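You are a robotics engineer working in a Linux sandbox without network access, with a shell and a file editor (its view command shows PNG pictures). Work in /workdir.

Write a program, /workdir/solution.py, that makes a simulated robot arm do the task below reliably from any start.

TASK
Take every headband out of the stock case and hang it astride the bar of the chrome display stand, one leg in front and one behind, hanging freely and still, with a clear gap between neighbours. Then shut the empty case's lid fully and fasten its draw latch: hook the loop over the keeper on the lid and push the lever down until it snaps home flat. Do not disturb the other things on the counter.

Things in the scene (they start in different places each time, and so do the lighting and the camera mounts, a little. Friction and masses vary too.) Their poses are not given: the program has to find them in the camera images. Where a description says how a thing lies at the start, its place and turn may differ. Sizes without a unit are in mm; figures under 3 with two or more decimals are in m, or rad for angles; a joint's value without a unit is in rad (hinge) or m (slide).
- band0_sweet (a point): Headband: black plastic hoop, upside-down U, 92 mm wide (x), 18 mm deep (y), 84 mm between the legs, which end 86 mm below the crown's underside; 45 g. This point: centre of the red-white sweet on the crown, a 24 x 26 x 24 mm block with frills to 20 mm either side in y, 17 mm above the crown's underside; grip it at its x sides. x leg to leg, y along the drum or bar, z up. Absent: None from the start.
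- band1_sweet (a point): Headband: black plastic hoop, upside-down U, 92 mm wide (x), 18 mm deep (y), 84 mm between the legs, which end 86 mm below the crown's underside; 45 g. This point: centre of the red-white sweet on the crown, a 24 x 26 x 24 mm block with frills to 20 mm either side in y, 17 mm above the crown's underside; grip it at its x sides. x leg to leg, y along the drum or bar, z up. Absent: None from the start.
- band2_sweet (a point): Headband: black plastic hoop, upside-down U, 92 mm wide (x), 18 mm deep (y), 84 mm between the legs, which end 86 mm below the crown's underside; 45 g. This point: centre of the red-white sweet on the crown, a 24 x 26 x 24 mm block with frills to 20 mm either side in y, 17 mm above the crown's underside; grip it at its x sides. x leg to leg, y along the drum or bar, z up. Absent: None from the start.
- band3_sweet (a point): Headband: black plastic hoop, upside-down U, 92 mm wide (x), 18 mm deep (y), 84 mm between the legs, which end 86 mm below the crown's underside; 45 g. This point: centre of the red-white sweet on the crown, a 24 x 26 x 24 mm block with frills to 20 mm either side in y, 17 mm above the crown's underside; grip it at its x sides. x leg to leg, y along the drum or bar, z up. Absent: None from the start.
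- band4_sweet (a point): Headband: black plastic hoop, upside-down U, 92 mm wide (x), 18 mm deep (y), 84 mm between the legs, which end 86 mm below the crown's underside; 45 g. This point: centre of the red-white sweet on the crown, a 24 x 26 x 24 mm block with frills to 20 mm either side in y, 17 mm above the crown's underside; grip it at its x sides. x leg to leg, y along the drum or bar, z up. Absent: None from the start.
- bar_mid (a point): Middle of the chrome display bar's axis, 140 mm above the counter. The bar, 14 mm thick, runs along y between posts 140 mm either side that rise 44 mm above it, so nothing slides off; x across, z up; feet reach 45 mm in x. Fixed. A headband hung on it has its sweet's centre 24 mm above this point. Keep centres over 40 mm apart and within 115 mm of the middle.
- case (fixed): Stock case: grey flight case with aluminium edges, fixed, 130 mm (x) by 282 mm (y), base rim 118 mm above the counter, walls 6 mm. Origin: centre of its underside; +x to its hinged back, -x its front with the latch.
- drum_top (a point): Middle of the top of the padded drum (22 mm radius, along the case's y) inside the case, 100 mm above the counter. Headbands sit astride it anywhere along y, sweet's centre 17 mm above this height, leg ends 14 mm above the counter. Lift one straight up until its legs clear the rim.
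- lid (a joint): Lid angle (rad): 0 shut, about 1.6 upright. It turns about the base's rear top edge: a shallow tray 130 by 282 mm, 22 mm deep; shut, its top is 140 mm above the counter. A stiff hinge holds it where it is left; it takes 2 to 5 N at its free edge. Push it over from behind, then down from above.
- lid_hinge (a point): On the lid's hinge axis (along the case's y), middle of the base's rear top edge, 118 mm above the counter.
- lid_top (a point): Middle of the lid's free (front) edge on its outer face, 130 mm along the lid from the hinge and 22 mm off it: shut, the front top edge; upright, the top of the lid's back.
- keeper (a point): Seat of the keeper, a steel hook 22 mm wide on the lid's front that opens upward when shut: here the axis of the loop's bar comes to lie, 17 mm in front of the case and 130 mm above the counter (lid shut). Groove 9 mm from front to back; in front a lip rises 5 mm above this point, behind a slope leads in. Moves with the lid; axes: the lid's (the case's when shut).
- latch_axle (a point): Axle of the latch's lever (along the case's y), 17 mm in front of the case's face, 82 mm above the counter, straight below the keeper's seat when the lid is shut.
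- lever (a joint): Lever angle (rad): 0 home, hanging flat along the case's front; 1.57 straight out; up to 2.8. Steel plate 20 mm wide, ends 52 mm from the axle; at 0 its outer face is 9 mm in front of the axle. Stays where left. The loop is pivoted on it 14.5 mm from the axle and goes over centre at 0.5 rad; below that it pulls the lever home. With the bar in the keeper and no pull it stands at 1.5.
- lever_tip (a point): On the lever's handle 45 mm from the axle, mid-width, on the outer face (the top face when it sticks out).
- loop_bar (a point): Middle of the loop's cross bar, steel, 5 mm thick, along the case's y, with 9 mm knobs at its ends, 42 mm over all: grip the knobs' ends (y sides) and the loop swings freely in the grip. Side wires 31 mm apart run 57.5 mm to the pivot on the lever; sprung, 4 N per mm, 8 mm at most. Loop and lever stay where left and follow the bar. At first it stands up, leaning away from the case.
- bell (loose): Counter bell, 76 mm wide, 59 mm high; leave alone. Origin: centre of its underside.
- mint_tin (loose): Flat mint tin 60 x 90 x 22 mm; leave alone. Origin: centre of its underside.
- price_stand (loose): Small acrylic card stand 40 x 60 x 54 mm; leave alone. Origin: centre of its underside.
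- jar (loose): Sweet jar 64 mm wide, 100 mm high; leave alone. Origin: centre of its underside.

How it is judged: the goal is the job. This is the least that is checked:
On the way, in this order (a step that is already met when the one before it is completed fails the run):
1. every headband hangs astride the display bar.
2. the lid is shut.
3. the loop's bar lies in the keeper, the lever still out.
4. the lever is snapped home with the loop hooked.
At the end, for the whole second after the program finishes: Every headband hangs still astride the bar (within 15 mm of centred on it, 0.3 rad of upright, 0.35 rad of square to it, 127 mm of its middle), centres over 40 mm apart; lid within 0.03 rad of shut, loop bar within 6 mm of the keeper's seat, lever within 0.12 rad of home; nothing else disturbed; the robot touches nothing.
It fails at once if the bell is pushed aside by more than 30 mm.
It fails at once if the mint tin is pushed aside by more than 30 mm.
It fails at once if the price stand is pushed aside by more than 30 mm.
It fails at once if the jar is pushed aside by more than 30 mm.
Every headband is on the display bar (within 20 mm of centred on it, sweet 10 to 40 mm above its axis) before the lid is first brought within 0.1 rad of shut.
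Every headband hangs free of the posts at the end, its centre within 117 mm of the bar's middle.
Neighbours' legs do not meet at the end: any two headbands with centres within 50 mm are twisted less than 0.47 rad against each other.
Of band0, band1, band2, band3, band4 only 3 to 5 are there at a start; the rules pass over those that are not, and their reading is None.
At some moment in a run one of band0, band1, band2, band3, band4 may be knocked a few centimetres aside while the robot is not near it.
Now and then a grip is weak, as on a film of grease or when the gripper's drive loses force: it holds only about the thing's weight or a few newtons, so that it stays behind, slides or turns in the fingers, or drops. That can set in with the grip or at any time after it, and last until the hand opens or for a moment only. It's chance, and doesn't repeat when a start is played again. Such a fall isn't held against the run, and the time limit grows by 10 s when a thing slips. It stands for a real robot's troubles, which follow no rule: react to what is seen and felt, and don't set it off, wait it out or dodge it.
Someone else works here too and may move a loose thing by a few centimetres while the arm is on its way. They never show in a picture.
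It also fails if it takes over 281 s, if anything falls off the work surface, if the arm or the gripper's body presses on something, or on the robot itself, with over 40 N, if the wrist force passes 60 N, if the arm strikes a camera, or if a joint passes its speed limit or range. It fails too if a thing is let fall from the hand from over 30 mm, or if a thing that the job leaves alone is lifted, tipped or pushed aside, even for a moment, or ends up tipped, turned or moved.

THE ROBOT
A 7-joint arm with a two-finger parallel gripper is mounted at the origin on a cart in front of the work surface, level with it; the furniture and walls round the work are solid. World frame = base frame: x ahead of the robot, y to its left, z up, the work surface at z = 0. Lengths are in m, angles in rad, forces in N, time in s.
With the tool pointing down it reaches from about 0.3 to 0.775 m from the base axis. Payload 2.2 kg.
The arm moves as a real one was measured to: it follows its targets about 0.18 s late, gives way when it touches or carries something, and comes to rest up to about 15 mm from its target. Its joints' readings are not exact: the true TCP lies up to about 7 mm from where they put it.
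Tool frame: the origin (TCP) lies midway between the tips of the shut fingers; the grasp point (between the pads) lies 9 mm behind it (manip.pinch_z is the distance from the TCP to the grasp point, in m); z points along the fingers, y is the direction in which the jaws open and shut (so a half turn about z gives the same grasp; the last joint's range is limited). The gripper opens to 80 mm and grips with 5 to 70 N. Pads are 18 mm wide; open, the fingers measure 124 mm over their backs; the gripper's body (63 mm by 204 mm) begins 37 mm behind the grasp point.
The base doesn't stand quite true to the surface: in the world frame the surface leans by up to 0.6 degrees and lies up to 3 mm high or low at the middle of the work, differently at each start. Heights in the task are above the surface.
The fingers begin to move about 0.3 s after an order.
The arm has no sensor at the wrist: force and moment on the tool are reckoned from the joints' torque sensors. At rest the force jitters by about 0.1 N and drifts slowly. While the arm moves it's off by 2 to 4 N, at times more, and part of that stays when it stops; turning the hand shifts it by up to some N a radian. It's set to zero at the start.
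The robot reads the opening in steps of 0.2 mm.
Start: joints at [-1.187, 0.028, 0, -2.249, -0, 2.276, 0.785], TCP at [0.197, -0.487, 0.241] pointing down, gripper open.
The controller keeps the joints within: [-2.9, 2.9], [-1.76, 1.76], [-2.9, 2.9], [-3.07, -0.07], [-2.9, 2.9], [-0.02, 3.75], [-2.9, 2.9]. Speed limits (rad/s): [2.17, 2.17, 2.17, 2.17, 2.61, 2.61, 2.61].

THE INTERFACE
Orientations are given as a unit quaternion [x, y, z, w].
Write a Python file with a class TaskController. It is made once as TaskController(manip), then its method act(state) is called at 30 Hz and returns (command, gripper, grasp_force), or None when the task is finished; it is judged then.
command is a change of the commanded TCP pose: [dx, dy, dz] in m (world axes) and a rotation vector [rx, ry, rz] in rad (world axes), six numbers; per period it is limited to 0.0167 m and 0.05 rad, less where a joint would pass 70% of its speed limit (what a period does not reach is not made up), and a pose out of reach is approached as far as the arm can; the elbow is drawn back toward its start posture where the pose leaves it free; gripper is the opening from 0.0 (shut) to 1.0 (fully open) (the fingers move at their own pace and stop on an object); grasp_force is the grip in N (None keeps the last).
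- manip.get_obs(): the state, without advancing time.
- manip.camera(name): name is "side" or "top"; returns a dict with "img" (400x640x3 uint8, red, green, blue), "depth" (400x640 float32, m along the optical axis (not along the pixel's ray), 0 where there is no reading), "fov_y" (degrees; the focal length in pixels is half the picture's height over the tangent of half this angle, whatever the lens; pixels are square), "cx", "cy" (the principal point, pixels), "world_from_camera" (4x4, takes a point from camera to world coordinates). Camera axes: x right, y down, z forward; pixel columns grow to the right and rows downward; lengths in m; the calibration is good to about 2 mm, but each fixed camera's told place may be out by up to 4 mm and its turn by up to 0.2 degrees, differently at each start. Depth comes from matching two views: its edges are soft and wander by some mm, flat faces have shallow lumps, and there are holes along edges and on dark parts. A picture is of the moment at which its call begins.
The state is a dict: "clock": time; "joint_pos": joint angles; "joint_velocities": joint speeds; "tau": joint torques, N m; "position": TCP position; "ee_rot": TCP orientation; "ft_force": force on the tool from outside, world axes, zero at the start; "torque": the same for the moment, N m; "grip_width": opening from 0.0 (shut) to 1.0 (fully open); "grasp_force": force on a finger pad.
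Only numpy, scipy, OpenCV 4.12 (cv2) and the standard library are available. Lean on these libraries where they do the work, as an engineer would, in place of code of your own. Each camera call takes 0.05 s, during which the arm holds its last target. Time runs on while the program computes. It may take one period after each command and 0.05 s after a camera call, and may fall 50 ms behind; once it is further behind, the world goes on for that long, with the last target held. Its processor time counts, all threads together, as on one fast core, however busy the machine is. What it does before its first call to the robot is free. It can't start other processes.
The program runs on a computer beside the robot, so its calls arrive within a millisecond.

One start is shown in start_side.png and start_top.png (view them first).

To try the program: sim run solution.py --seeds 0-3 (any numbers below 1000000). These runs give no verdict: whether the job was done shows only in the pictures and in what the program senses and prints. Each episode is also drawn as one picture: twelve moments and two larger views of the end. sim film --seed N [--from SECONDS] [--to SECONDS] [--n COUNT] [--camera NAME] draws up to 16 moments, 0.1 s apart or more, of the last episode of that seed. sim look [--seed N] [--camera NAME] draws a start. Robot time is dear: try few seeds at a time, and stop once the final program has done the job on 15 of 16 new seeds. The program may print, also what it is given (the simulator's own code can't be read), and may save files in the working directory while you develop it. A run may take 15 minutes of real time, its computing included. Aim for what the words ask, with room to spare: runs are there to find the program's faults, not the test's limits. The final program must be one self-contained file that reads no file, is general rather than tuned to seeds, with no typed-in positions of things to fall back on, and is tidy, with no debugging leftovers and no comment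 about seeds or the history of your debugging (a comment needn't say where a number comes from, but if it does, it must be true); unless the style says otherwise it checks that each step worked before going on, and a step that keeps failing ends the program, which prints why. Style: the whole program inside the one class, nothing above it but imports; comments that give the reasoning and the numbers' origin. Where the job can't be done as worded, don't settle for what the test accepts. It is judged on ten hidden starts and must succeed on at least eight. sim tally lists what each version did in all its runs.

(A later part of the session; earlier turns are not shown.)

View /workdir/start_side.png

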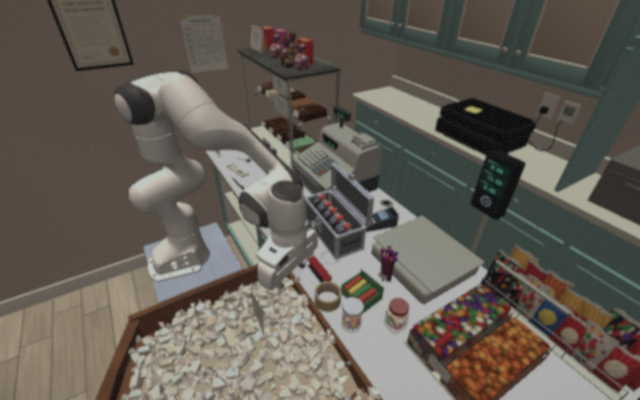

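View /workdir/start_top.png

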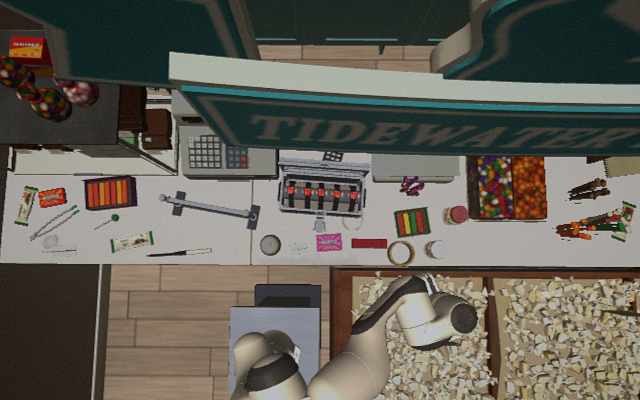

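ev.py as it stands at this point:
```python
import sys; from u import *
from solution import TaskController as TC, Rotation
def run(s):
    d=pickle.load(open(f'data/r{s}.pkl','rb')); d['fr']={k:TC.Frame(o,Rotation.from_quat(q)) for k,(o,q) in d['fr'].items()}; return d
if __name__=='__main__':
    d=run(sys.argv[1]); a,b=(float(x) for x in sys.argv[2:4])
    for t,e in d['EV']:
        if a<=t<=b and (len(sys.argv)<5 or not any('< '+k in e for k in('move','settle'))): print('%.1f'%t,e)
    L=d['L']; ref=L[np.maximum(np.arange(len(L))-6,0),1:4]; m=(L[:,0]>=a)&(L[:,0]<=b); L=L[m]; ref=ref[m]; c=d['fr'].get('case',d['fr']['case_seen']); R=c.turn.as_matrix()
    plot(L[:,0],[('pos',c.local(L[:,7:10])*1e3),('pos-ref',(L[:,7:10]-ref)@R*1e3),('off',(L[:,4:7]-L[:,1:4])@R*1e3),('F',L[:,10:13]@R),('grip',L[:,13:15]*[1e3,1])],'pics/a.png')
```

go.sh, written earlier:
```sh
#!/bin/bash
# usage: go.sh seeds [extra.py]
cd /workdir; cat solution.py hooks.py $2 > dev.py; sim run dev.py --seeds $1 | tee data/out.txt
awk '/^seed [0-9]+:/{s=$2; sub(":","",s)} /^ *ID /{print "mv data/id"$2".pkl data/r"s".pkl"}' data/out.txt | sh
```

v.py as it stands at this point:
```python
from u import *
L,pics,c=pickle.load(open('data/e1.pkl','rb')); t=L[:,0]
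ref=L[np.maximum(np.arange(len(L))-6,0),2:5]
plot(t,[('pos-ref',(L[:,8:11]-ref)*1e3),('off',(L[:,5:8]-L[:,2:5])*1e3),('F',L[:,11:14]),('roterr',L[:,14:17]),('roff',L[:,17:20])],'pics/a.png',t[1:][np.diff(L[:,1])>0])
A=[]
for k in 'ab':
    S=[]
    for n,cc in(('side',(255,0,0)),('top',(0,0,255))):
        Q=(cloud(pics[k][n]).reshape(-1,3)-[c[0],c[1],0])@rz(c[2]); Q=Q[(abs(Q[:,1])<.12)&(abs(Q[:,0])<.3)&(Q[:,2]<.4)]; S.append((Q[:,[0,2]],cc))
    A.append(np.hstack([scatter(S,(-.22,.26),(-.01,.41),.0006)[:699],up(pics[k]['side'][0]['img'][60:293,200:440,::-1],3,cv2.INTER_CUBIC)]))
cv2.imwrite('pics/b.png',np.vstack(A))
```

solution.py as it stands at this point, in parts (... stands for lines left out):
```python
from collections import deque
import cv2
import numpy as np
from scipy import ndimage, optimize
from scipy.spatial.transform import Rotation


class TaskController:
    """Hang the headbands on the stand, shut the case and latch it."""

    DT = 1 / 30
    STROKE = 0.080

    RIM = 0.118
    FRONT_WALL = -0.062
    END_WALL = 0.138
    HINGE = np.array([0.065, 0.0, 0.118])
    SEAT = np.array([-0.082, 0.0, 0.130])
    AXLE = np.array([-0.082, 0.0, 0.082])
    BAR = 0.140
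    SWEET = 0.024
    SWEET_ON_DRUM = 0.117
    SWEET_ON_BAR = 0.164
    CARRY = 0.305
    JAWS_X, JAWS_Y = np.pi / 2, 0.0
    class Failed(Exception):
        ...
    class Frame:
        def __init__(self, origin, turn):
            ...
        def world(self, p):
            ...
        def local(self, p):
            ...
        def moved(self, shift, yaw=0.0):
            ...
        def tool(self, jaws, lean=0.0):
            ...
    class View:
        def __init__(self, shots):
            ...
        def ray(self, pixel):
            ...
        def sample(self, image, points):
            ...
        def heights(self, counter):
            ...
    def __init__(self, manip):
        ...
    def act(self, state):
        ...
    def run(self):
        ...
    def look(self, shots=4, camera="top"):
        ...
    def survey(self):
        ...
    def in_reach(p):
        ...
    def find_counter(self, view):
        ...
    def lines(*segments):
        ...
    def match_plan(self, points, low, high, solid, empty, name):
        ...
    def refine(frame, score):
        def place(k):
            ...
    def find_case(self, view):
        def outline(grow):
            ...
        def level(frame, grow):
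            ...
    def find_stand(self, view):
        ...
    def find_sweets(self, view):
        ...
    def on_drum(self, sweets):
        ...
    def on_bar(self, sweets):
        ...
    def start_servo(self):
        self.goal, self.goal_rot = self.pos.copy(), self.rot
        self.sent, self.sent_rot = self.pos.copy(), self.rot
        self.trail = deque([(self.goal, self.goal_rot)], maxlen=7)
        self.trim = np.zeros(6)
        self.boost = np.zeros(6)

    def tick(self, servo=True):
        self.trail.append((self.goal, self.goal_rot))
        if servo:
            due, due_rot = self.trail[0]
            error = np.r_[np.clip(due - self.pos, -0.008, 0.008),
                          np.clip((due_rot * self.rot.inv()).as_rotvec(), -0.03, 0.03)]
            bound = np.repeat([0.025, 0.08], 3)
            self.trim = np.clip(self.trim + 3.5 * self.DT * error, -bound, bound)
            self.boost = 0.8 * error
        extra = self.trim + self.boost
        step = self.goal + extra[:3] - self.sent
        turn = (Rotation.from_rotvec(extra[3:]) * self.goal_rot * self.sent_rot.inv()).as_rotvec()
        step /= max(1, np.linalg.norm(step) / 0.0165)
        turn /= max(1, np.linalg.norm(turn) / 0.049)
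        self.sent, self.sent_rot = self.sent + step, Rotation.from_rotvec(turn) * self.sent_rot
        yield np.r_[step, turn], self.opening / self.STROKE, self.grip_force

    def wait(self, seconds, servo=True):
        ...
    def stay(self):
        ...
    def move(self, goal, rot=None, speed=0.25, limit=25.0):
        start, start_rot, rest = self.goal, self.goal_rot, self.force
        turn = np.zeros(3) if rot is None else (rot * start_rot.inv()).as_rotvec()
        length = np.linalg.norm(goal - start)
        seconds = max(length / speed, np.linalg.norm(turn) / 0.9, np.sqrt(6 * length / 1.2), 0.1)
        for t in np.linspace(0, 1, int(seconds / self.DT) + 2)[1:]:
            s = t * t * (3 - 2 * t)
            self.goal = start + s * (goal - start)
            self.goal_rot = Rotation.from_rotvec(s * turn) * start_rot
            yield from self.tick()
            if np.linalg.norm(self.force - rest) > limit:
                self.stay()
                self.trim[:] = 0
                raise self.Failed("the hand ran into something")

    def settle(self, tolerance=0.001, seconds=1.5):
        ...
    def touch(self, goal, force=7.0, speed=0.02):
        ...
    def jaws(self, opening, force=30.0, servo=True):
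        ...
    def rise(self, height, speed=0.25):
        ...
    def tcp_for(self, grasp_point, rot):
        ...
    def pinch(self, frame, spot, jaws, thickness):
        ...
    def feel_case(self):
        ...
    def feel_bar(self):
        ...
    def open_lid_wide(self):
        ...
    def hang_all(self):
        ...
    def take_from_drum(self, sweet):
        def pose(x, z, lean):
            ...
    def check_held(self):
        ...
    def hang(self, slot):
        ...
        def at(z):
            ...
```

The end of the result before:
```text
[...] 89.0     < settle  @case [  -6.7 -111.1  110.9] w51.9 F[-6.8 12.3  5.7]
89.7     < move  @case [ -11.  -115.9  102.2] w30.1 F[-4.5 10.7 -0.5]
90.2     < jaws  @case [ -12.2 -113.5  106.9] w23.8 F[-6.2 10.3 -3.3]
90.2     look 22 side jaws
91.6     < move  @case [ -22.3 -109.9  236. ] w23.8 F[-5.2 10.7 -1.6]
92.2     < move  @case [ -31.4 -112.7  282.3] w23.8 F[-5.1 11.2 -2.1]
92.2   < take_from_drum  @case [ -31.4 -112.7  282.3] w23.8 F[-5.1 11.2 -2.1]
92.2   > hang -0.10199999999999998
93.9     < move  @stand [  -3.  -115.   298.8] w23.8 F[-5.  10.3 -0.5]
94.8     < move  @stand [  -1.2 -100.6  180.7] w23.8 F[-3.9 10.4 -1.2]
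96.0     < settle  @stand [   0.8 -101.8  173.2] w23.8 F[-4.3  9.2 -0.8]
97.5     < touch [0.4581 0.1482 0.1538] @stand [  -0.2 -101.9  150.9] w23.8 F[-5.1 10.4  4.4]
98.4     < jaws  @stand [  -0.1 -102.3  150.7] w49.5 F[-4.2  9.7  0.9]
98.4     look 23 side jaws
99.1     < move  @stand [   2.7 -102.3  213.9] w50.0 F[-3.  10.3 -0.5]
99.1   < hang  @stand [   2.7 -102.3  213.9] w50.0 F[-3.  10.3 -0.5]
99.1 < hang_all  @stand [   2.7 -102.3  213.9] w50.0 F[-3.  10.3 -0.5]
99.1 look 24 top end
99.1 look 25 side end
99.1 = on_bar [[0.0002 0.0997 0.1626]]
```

```bash
cd /workdir; python3 ev.py 1 52 70 >/dev/null
cat > im.py <<'E'
import sys; from ev import *
out=[]
for a in sys.argv[1:]:
    s,ks=a.split(':'); d=run(s)
    for k in ks.split(','):
        t,cam,tag,c=d['PICS'][int(k)]
        im=up(c['img'][140:280,130:410,::-1],3,cv2.INTER_CUBIC) if cam=='top' else up(c['img'][130:270,190:400,::-1],4,cv2.INTER_CUBIC)
        im=cv2.copyMakeBorder(im,0,(420 if all(d['PICS'][int(j)][1]=='top' for j in ks.split(',')) else 560)-len(im),0,0,0); cv2.putText(im,f'{s}:{k} t={t:.1f} {tag}',(5,18),0,.6,(0,255,255),2); out.append(im)
H=max(map(len,out)); out=[cv2.copyMakeBorder(i,0,H-len(i),0,0,0) for i in out]
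if len(out)%2: out.append(out[0]*0)
cv2.imwrite('pics/b.png',np.vstack([np.hstack(out[i:i+2]) for i in range(0,len(out),2)]))
E
python3 im.py 1:13,16,22,21,24,25
```

View /workdir/pics/a.png

View /workdir/pics/b.png

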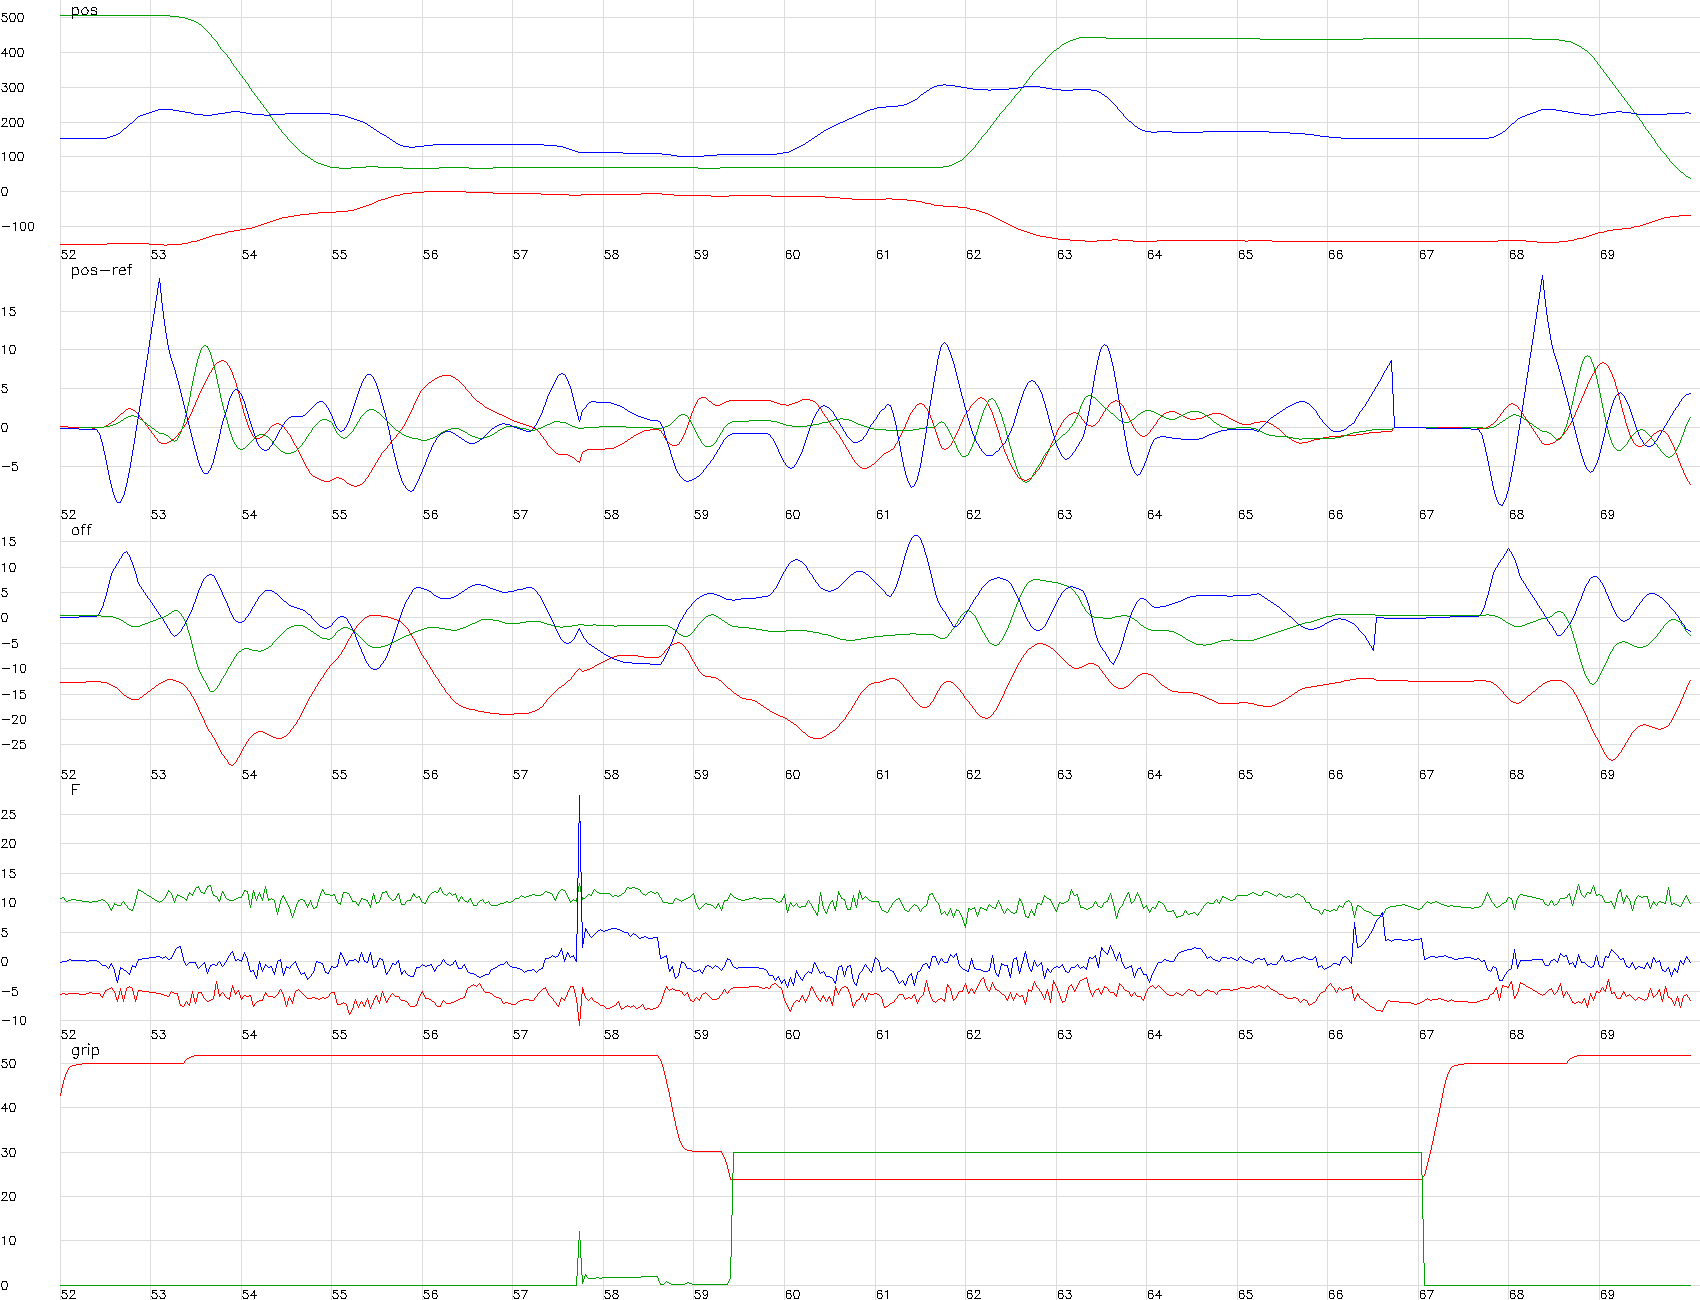

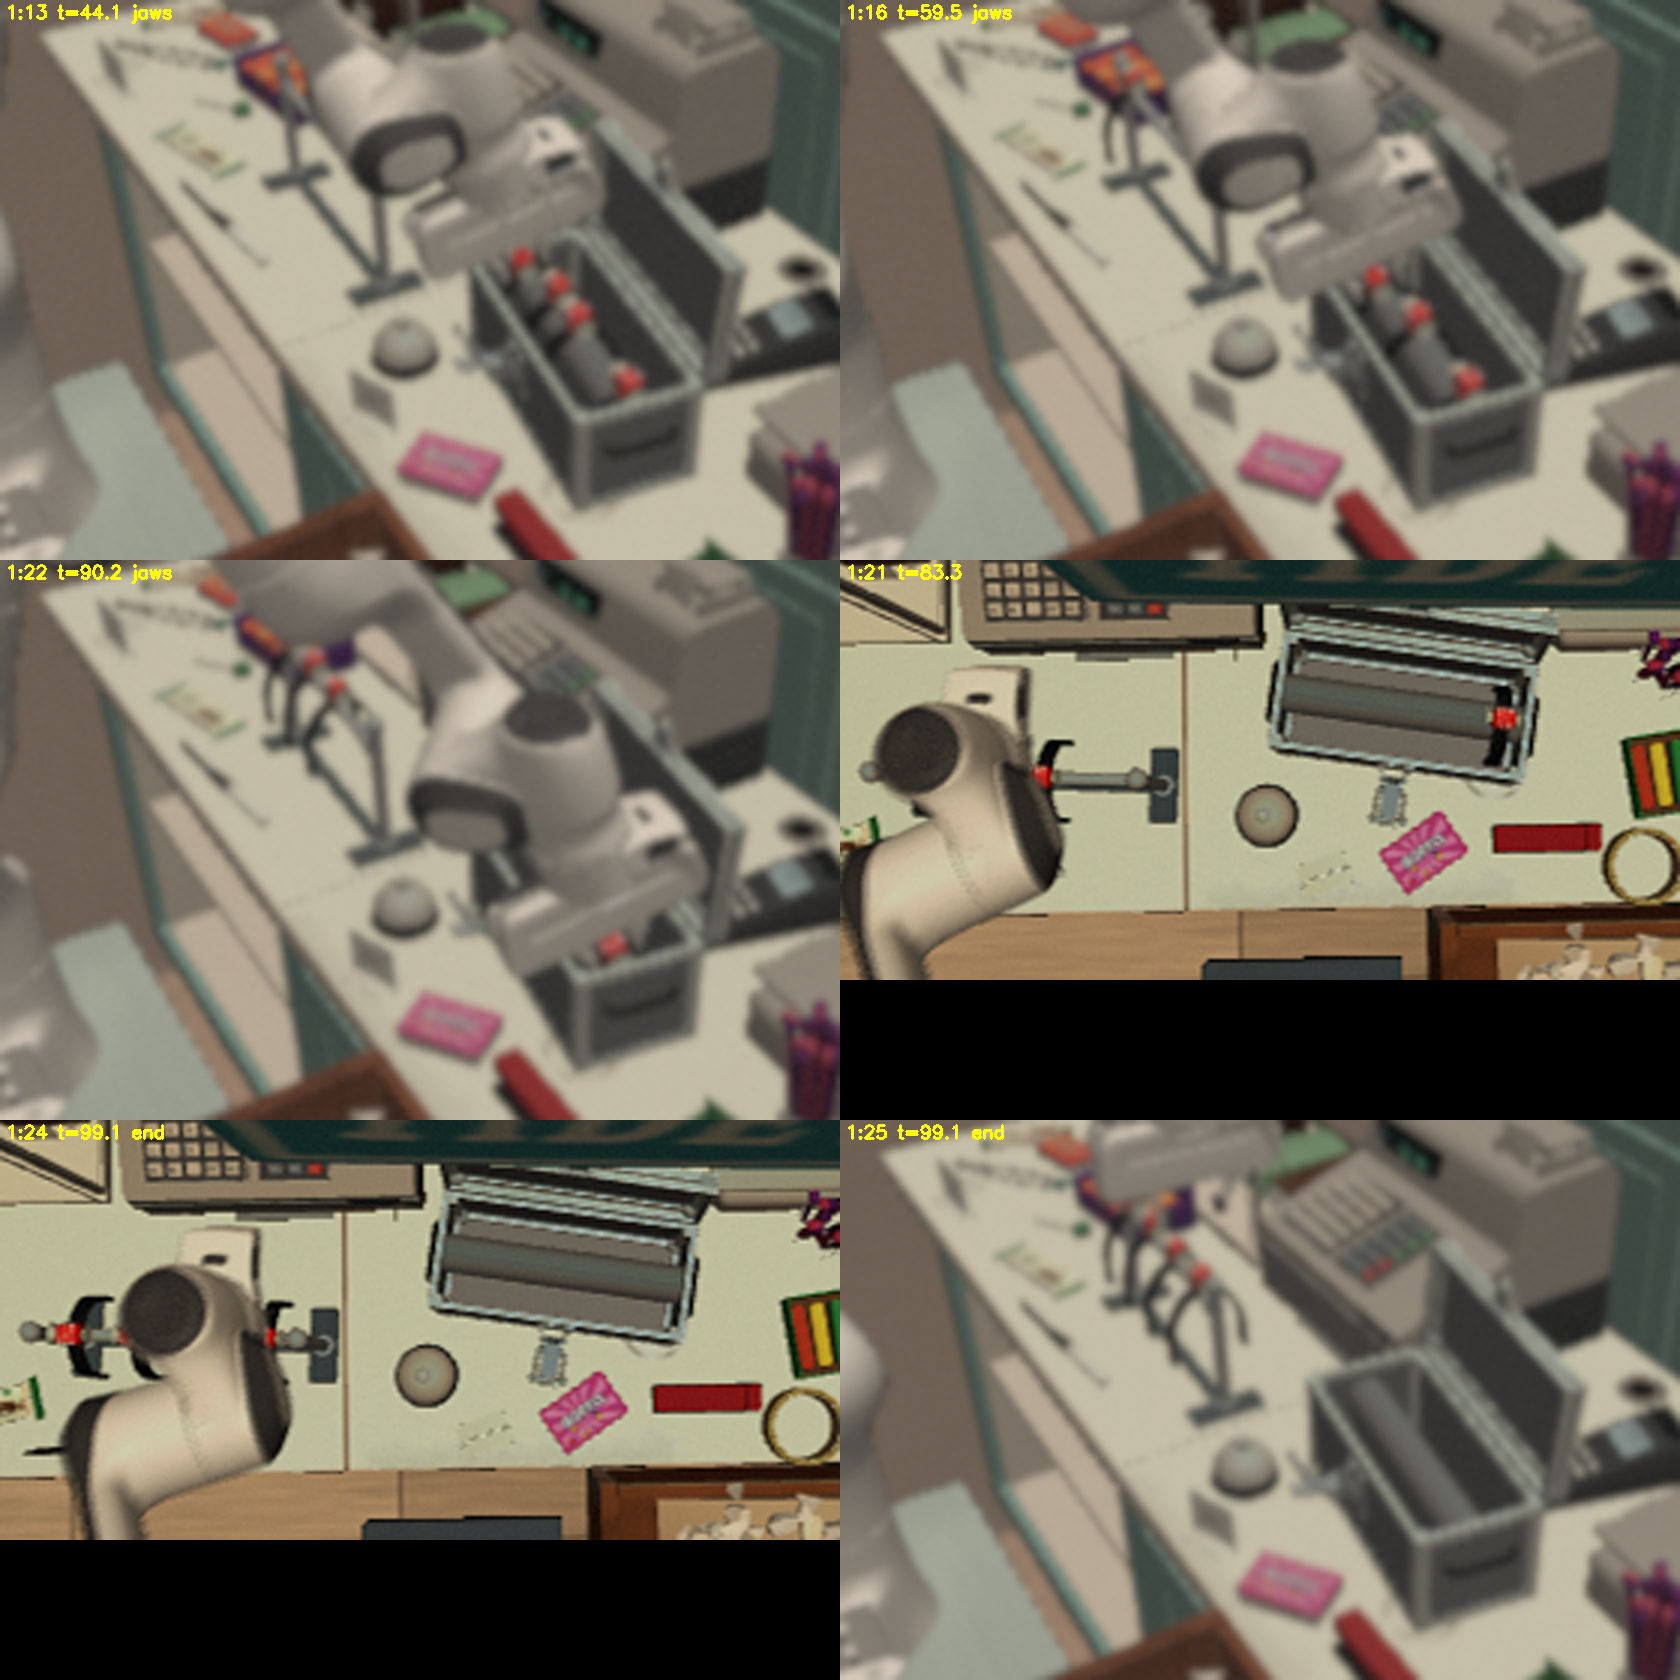

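```bash
cd /workdir; cat > id.py <<'E'
from ev import *
from scipy.signal import lfilter
np.set_printoptions(precision=4,suppress=True,linewidth=150)
DH=[(0,.333,0),(0,0,-1),(0,.316,1),(.0825,0,1),(-.0825,.384,-1),(0,0,1),(.088,.107,1)]
def fk(q):
    T=np.eye(4); ax=[];o=[]
    for (a,d,al),t in zip(DH,q):
        al*=np.pi/2; ca,sa,c,s=np.cos(al),np.sin(al),np.cos(t),np.sin(t)
        T=T@np.array([[c,-s,0,a],[s*ca,c*ca,-sa,-d*sa],[s*sa,c*sa,ca,d*ca],[0,0,0,1]]); ax.append(T[:3,2]); o.append(T[:3,3])
    p=T[:3,3]+T[:3,2]*.1122; ax=np.array(ax)
    return p,np.vstack([np.cross(ax,p-np.array(o)).T,ax.T])
L=run(sys.argv[1])['L']; t=np.arange(L[0,0],L[-1,0],1/30); I=lambda Y:np.array([np.interp(t,L[:,0],y) for y in Y.T]).T
q=I(L[:,18:25]); cmd=L[np.searchsorted(L[:,0],t+1e-3)-1,4:7]; p=I(L[:,7:10]); F=I(L[:,10:13])
K=[fk(x) for x in q]; print('fk',np.abs(np.array([k[0] for k in K])-p).max(0)); J=np.array([k[1] for k in K])
dq=np.gradient(q,axis=0)*30; ddq=np.gradient(dq,axis=0)*30
m=(t>37)&(np.abs(dq[:,[1,3,5]]).min(1)>.004)
for kx in (0,400,750):
  C=np.linalg.inv(np.diag([40,30,50,25,35,25,10])+np.einsum('nij,i,nik->njk',J,np.r_[[kx]*3,[15*(kx>0)]*3],J)); JC=(J@C)[:,:3]
  for dl in range(0,6):
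    A=np.concatenate([JC*np.tanh(dq/.004)[:,None],np.einsum('nij,nj->ni',J[:,:3],dq)[...,None],np.einsum('nij,nj->ni',J[:,:3],ddq)[...,None],np.tile(np.eye(3),(len(t),1,1))],2)
    y=np.roll(cmd,dl,0)-p; x=np.linalg.lstsq(A[m].reshape(-1,A.shape[2]),y[m].ravel(),rcond=None)[0]; print(kx,dl,x,(y-A@x)[m].std(0)*1e3)
    if dl==2 and kx==0: Y=y-A[...,7:]@x[7:]; P=A[...,:7]@x[:7]
w=(t>52)&(t<72)
plot(t[w],[(n,np.c_[Y[w,i],P[w,i]]*1e3) for i,n in enumerate('xyz')]+[('dq246',np.clip(dq[w][:,[1,3,5]],-.1,.1)),('dq1357',np.clip(dq[w][:,[0,2,4,6]],-.1,.1))],'pics/a.png')
E
python3 id.py 1
cat > v.py <<'E'
from ev import *
B=[]
for s in range(7):
    cs=load(s if s<6 else 1)['top']; t=TC(None); t.look=lambda *a,**k:TC.View(cs); t.survey(); c=t.case_seen; c=c.moved([np.median(t.on_drum(t.find_sweets(t.first_view))[:,0]),0,0])
    v=t.first_view if s<6 else TC.View([run(1)['PICS'][24][3]])
    Y,X=np.meshgrid(np.arange(.035,-.035,-.00025),np.arange(-.16,-.05,.00025),indexing='ij'); W=c.world(np.dstack([X,Y,X*0+.125]))
    im=np.dstack([v.sample(v.rgb[...,k],W) for k in(2,1,0)]).astype(np.uint8); h=col(v.sample(v.heights(t.counter),W),.04,.14)
    for g in range(0,440,40): im[:10,g]=0; h[:10,g]=255
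    p=c.local(v.points[v.valid]); p=p[(abs(p[:,0])<.2)&(abs(p[:,1])<.008)&(p[:,2]<.2)]
    sc=cv2.resize(scatter([(p[:,[0,2]],(0,0,255))],(-.16,-.05),(.07,.14),.00025),im.shape[1::-1])
    B.append(np.hstack([im,h,sc]))
cv2.imwrite('pics/b.png',np.vstack(B))
E
python3 v.py
```

View /workdir/pics/a.png

View /workdir/pics/b.png

```text
fk [0.0002 0.0001 0.    ]
0 0 [-0.0336  0.1408 -0.0463  0.1892 -0.0438  0.0185  0.      0.2     0.0217 -0.0164  0.0001  0.0018] [7.3114 4.0461 7.4908]
0 1 [-0.0992  0.1383 -0.144   0.1905 -0.0041  0.0516 -0.      0.1778  0.017  -0.0159  0.      0.0019] [6.8494 3.6799 6.0808]
0 2 [-0.1532  0.1343 -0.223   0.1887  0.0177  0.0775 -0.      0.1534  0.0126 -0.0154 -0.0001  0.002 ] [6.4954 3.5697 5.0985]
0 3 [-0.1938  0.1311 -0.2824  0.1858  0.0325  0.0994 -0.      0.1268  0.0085 -0.015  -0.0002  0.0021] [6.2366 3.5689 4.5119]
0 4 [-0.2225  0.1264 -0.3248  0.1813  0.0409  0.1149 -0.      0.0983  0.0049 -0.0146 -0.0003  0.0022] [6.0563 3.5909 4.2175]
0 5 [-0.2396  0.1229 -0.3508  0.1767  0.0464  0.1271 -0.      0.0679  0.0021 -0.0143 -0.0004  0.0022] [5.938  3.5907 4.0744]
400 0 [ 1.2528  2.0552  1.5564  2.0665  1.356   0.2832  0.6933  0.1688  0.0216 -0.0157  0.0005  0.0014] [4.7191 3.0514 6.1216]
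400 1 [ 0.7977  1.9269  0.7744  1.9517  0.536   0.2414  0.1989  0.1515  0.0169 -0.0152  0.0004  0.0015] [4.0576 2.5556 4.7914]
400 2 [ 0.4116  1.8097  0.1306  1.8471 -0.1182  0.1932 -0.1895  0.1312  0.0125 -0.0147  0.0003  0.0017] [3.5745 2.3726 3.8682]
400 3 [ 0.1096  1.7097 -0.3678  1.7601 -0.5711  0.1617 -0.4727  0.1078  0.0084 -0.0143  0.0003  0.0018] [3.2685 2.3489 3.3358]
400 4 [-0.1101  1.6194 -0.7296  1.6904 -0.8435  0.1565 -0.6628  0.0815  0.0049 -0.0139  0.0002  0.0019] [3.1218 2.3682 3.1052]
400 5 [-0.2538  1.544  -0.9679  1.6372 -0.9569  0.1664 -0.7732  0.0526  0.0021 -0.0137  0.0001  0.0019] [3.1016 2.3787 3.0128]
750 0 [ 2.0141  2.8755  2.4819  3.1219  2.181   0.5382  1.1239  0.1702  0.0217 -0.0157  0.0005  0.0015] [4.6536 3.0669 6.0336]
750 1 [ 1.254   2.7     1.1643  2.9453  0.7804  0.4733  0.2868  0.1529  0.017  -0.0152  0.0004  0.0016] [3.981  2.5805 4.692 ]
750 2 [ 0.6118  2.5397  0.0837  2.7889 -0.3295  0.4034 -0.3683  0.1325  0.0125 -0.0147  0.0003  0.0018] [3.4888 2.3986 3.748 ]
750 3 [ 0.1102  2.4013 -0.7522  2.6614 -1.0973  0.359  -0.845   0.109   0.0084 -0.0143  0.0003  0.0018] [3.1775 2.3698 3.1962]
750 4 [-0.2522  2.2758 -1.3562  2.5631 -1.5545  0.3535 -1.1629  0.0826  0.0049 -0.0139  0.0002  0.0019] [3.0302 2.3802 2.9471]
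750 5 [-0.4869  2.1694 -1.7522  2.4907 -1.7406  0.3702 -1.3459  0.0536  0.0021 -0.0136  0.0001  0.002 ] [3.0146 2.3816 2.8418]
```

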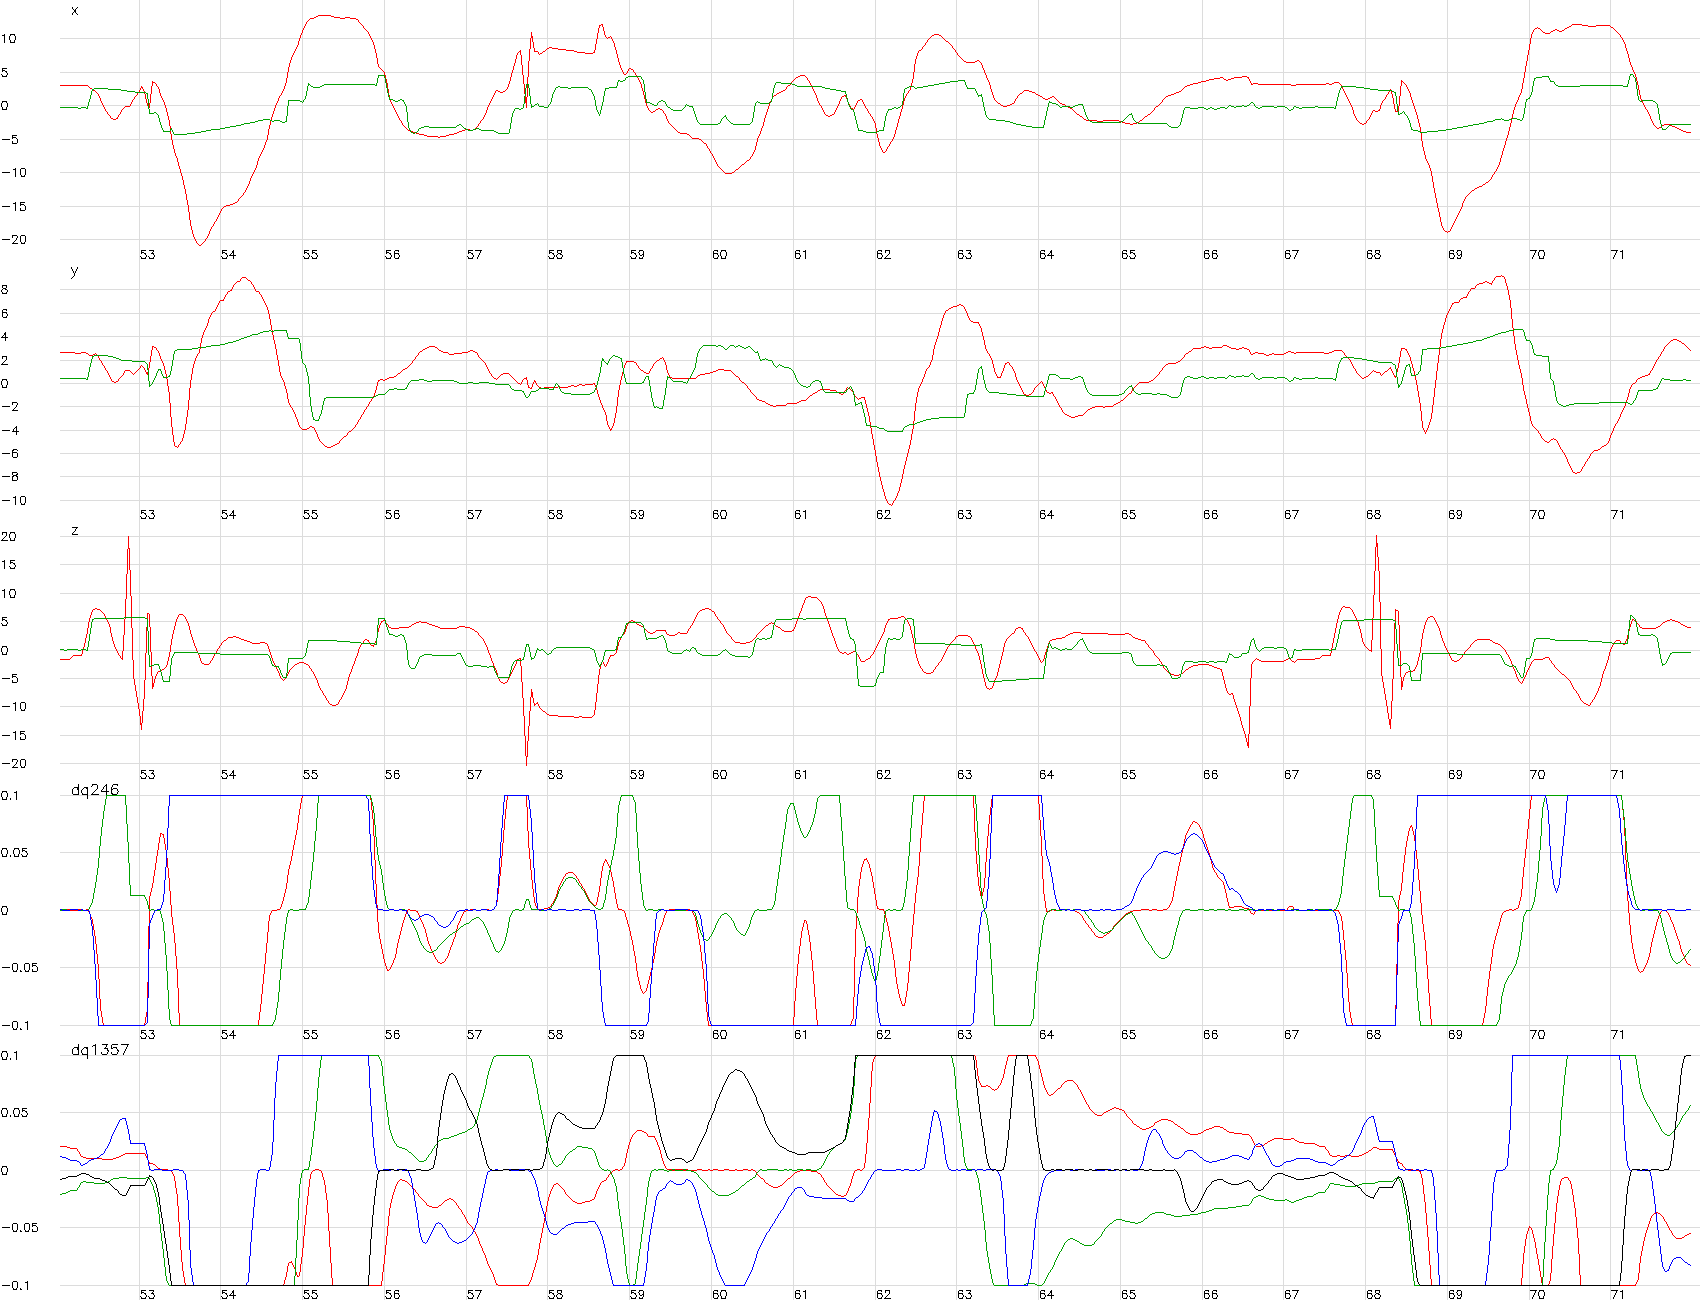

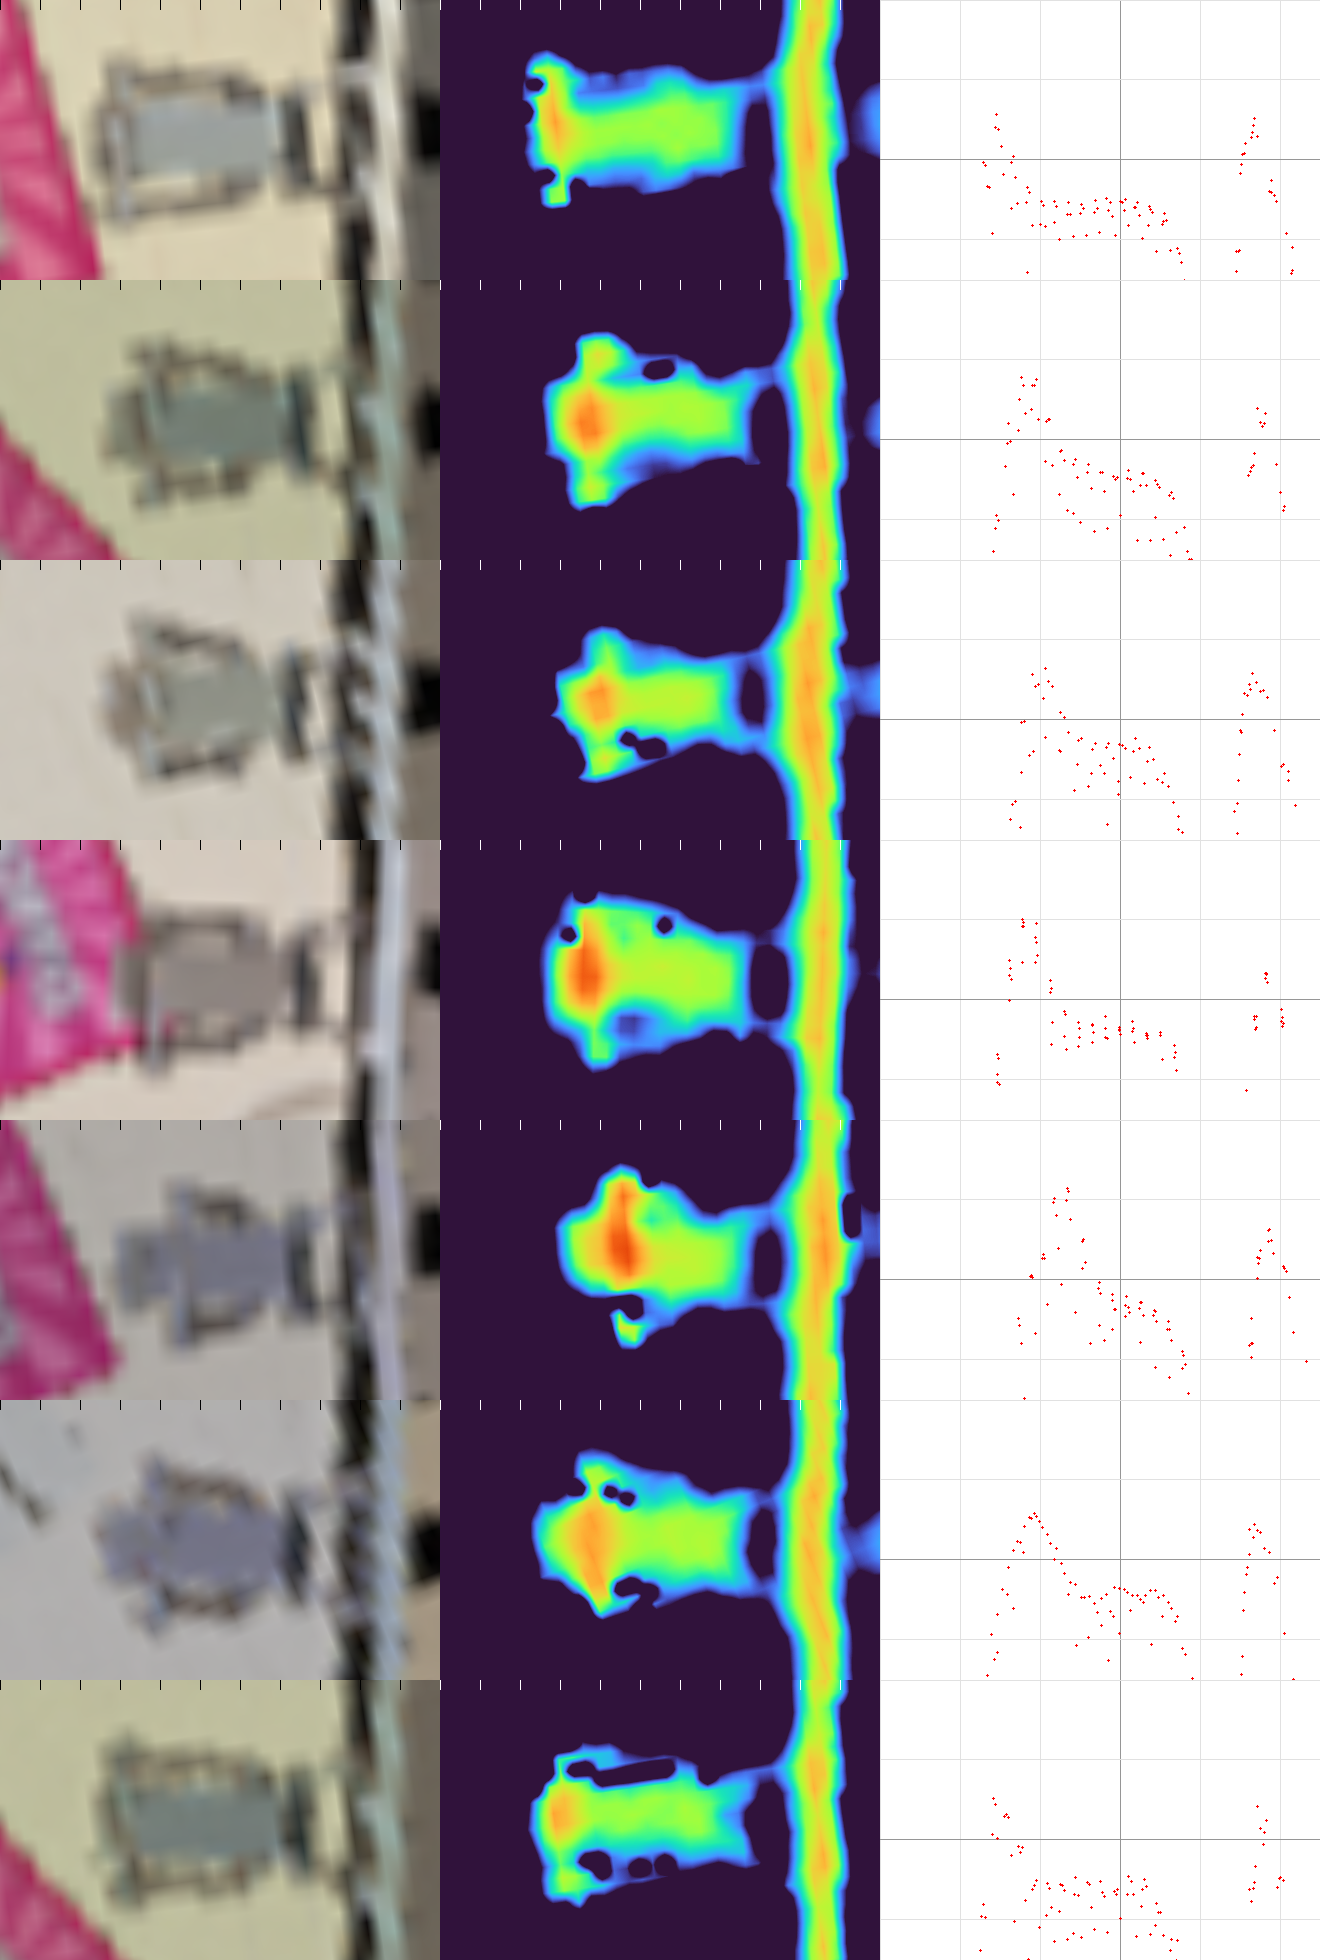

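```bash
cd /workdir; python3 - <<'E'
s=open('solution.py').read()
a=s.index("        if servo:\n"); b=s.index("        extra = self.trim")
s=s[:a]+'''        due, due_rot = self.trail[0]
        error = np.r_[np.clip(due - self.pos, -0.01, 0.01),
                      np.clip((due_rot * self.rot.inv()).as_rotvec(), -0.04, 0.04)]
        if servo:
            self.trim = self.trim + self.GAIN_I * self.DT * error
            self.boost = self.GAIN_P * error + self.GAIN_D * (error - self.error) / self.DT
        self.error = error
'''+s[b:]
s=s.replace("        self.boost = np.zeros(6)\n","        self.boost = np.zeros(6)\n        self.error = np.zeros(6)\n").replace("    STROKE = 0.080\n","    STROKE = 0.080\n    GAIN_P, GAIN_I, GAIN_D = 0.8, 3.5, 0.0\n").replace("                self.trim[:] = 0\n","")
open('solution.py','w').write(s)
E
cat > x.py <<'E'
def run(s):
    s.start_servo(); s.survey(); c=s.case_seen
    yield from s.move(c.world([-.12,0,.33]),c.tool(s.JAWS_X,.36)); yield from s.wait(1)
    for g in [(.8,3.5,0,7),(.8,4,.12,7),(1.5,6,.2,7),(1.5,6,.2,6),(2.5,10,.3,6)]:
        s.GAIN_P,s.GAIN_I,s.GAIN_D=g[:3]; s.trail=deque(s.trail,maxlen=g[3])
        yield from s.move(c.world([-.075,0,.245]),speed=.12); yield from s.wait(1)
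        yield from s.move(c.world([-.075,0,.217]),speed=.03); yield from s.wait(1)
        yield from s.move(c.world([-.095,0,.217]),speed=.02); yield from s.wait(1)
        yield from s.move(c.world([-.12,0,.33]),speed=.12); yield from s.wait(1)
TaskController.run=run
E
./go.sh 2 x.py; python3 ev.py 2 0 100 >/dev/null
```

View /workdir/pics/a.png

```text
seed 2: ran (46.35 s, 1.35 s of it while the program computed)
  peaks (forces smoothed over 0.04 s; joint_speed as a share of its limit): {'wrist_N': 5.67, 'joint_speed': 0.51}
  printed:
    ID 355499
    bar []
seed 2 drawn, picture: /workdir/pics/film_10_2.png
1 run
```

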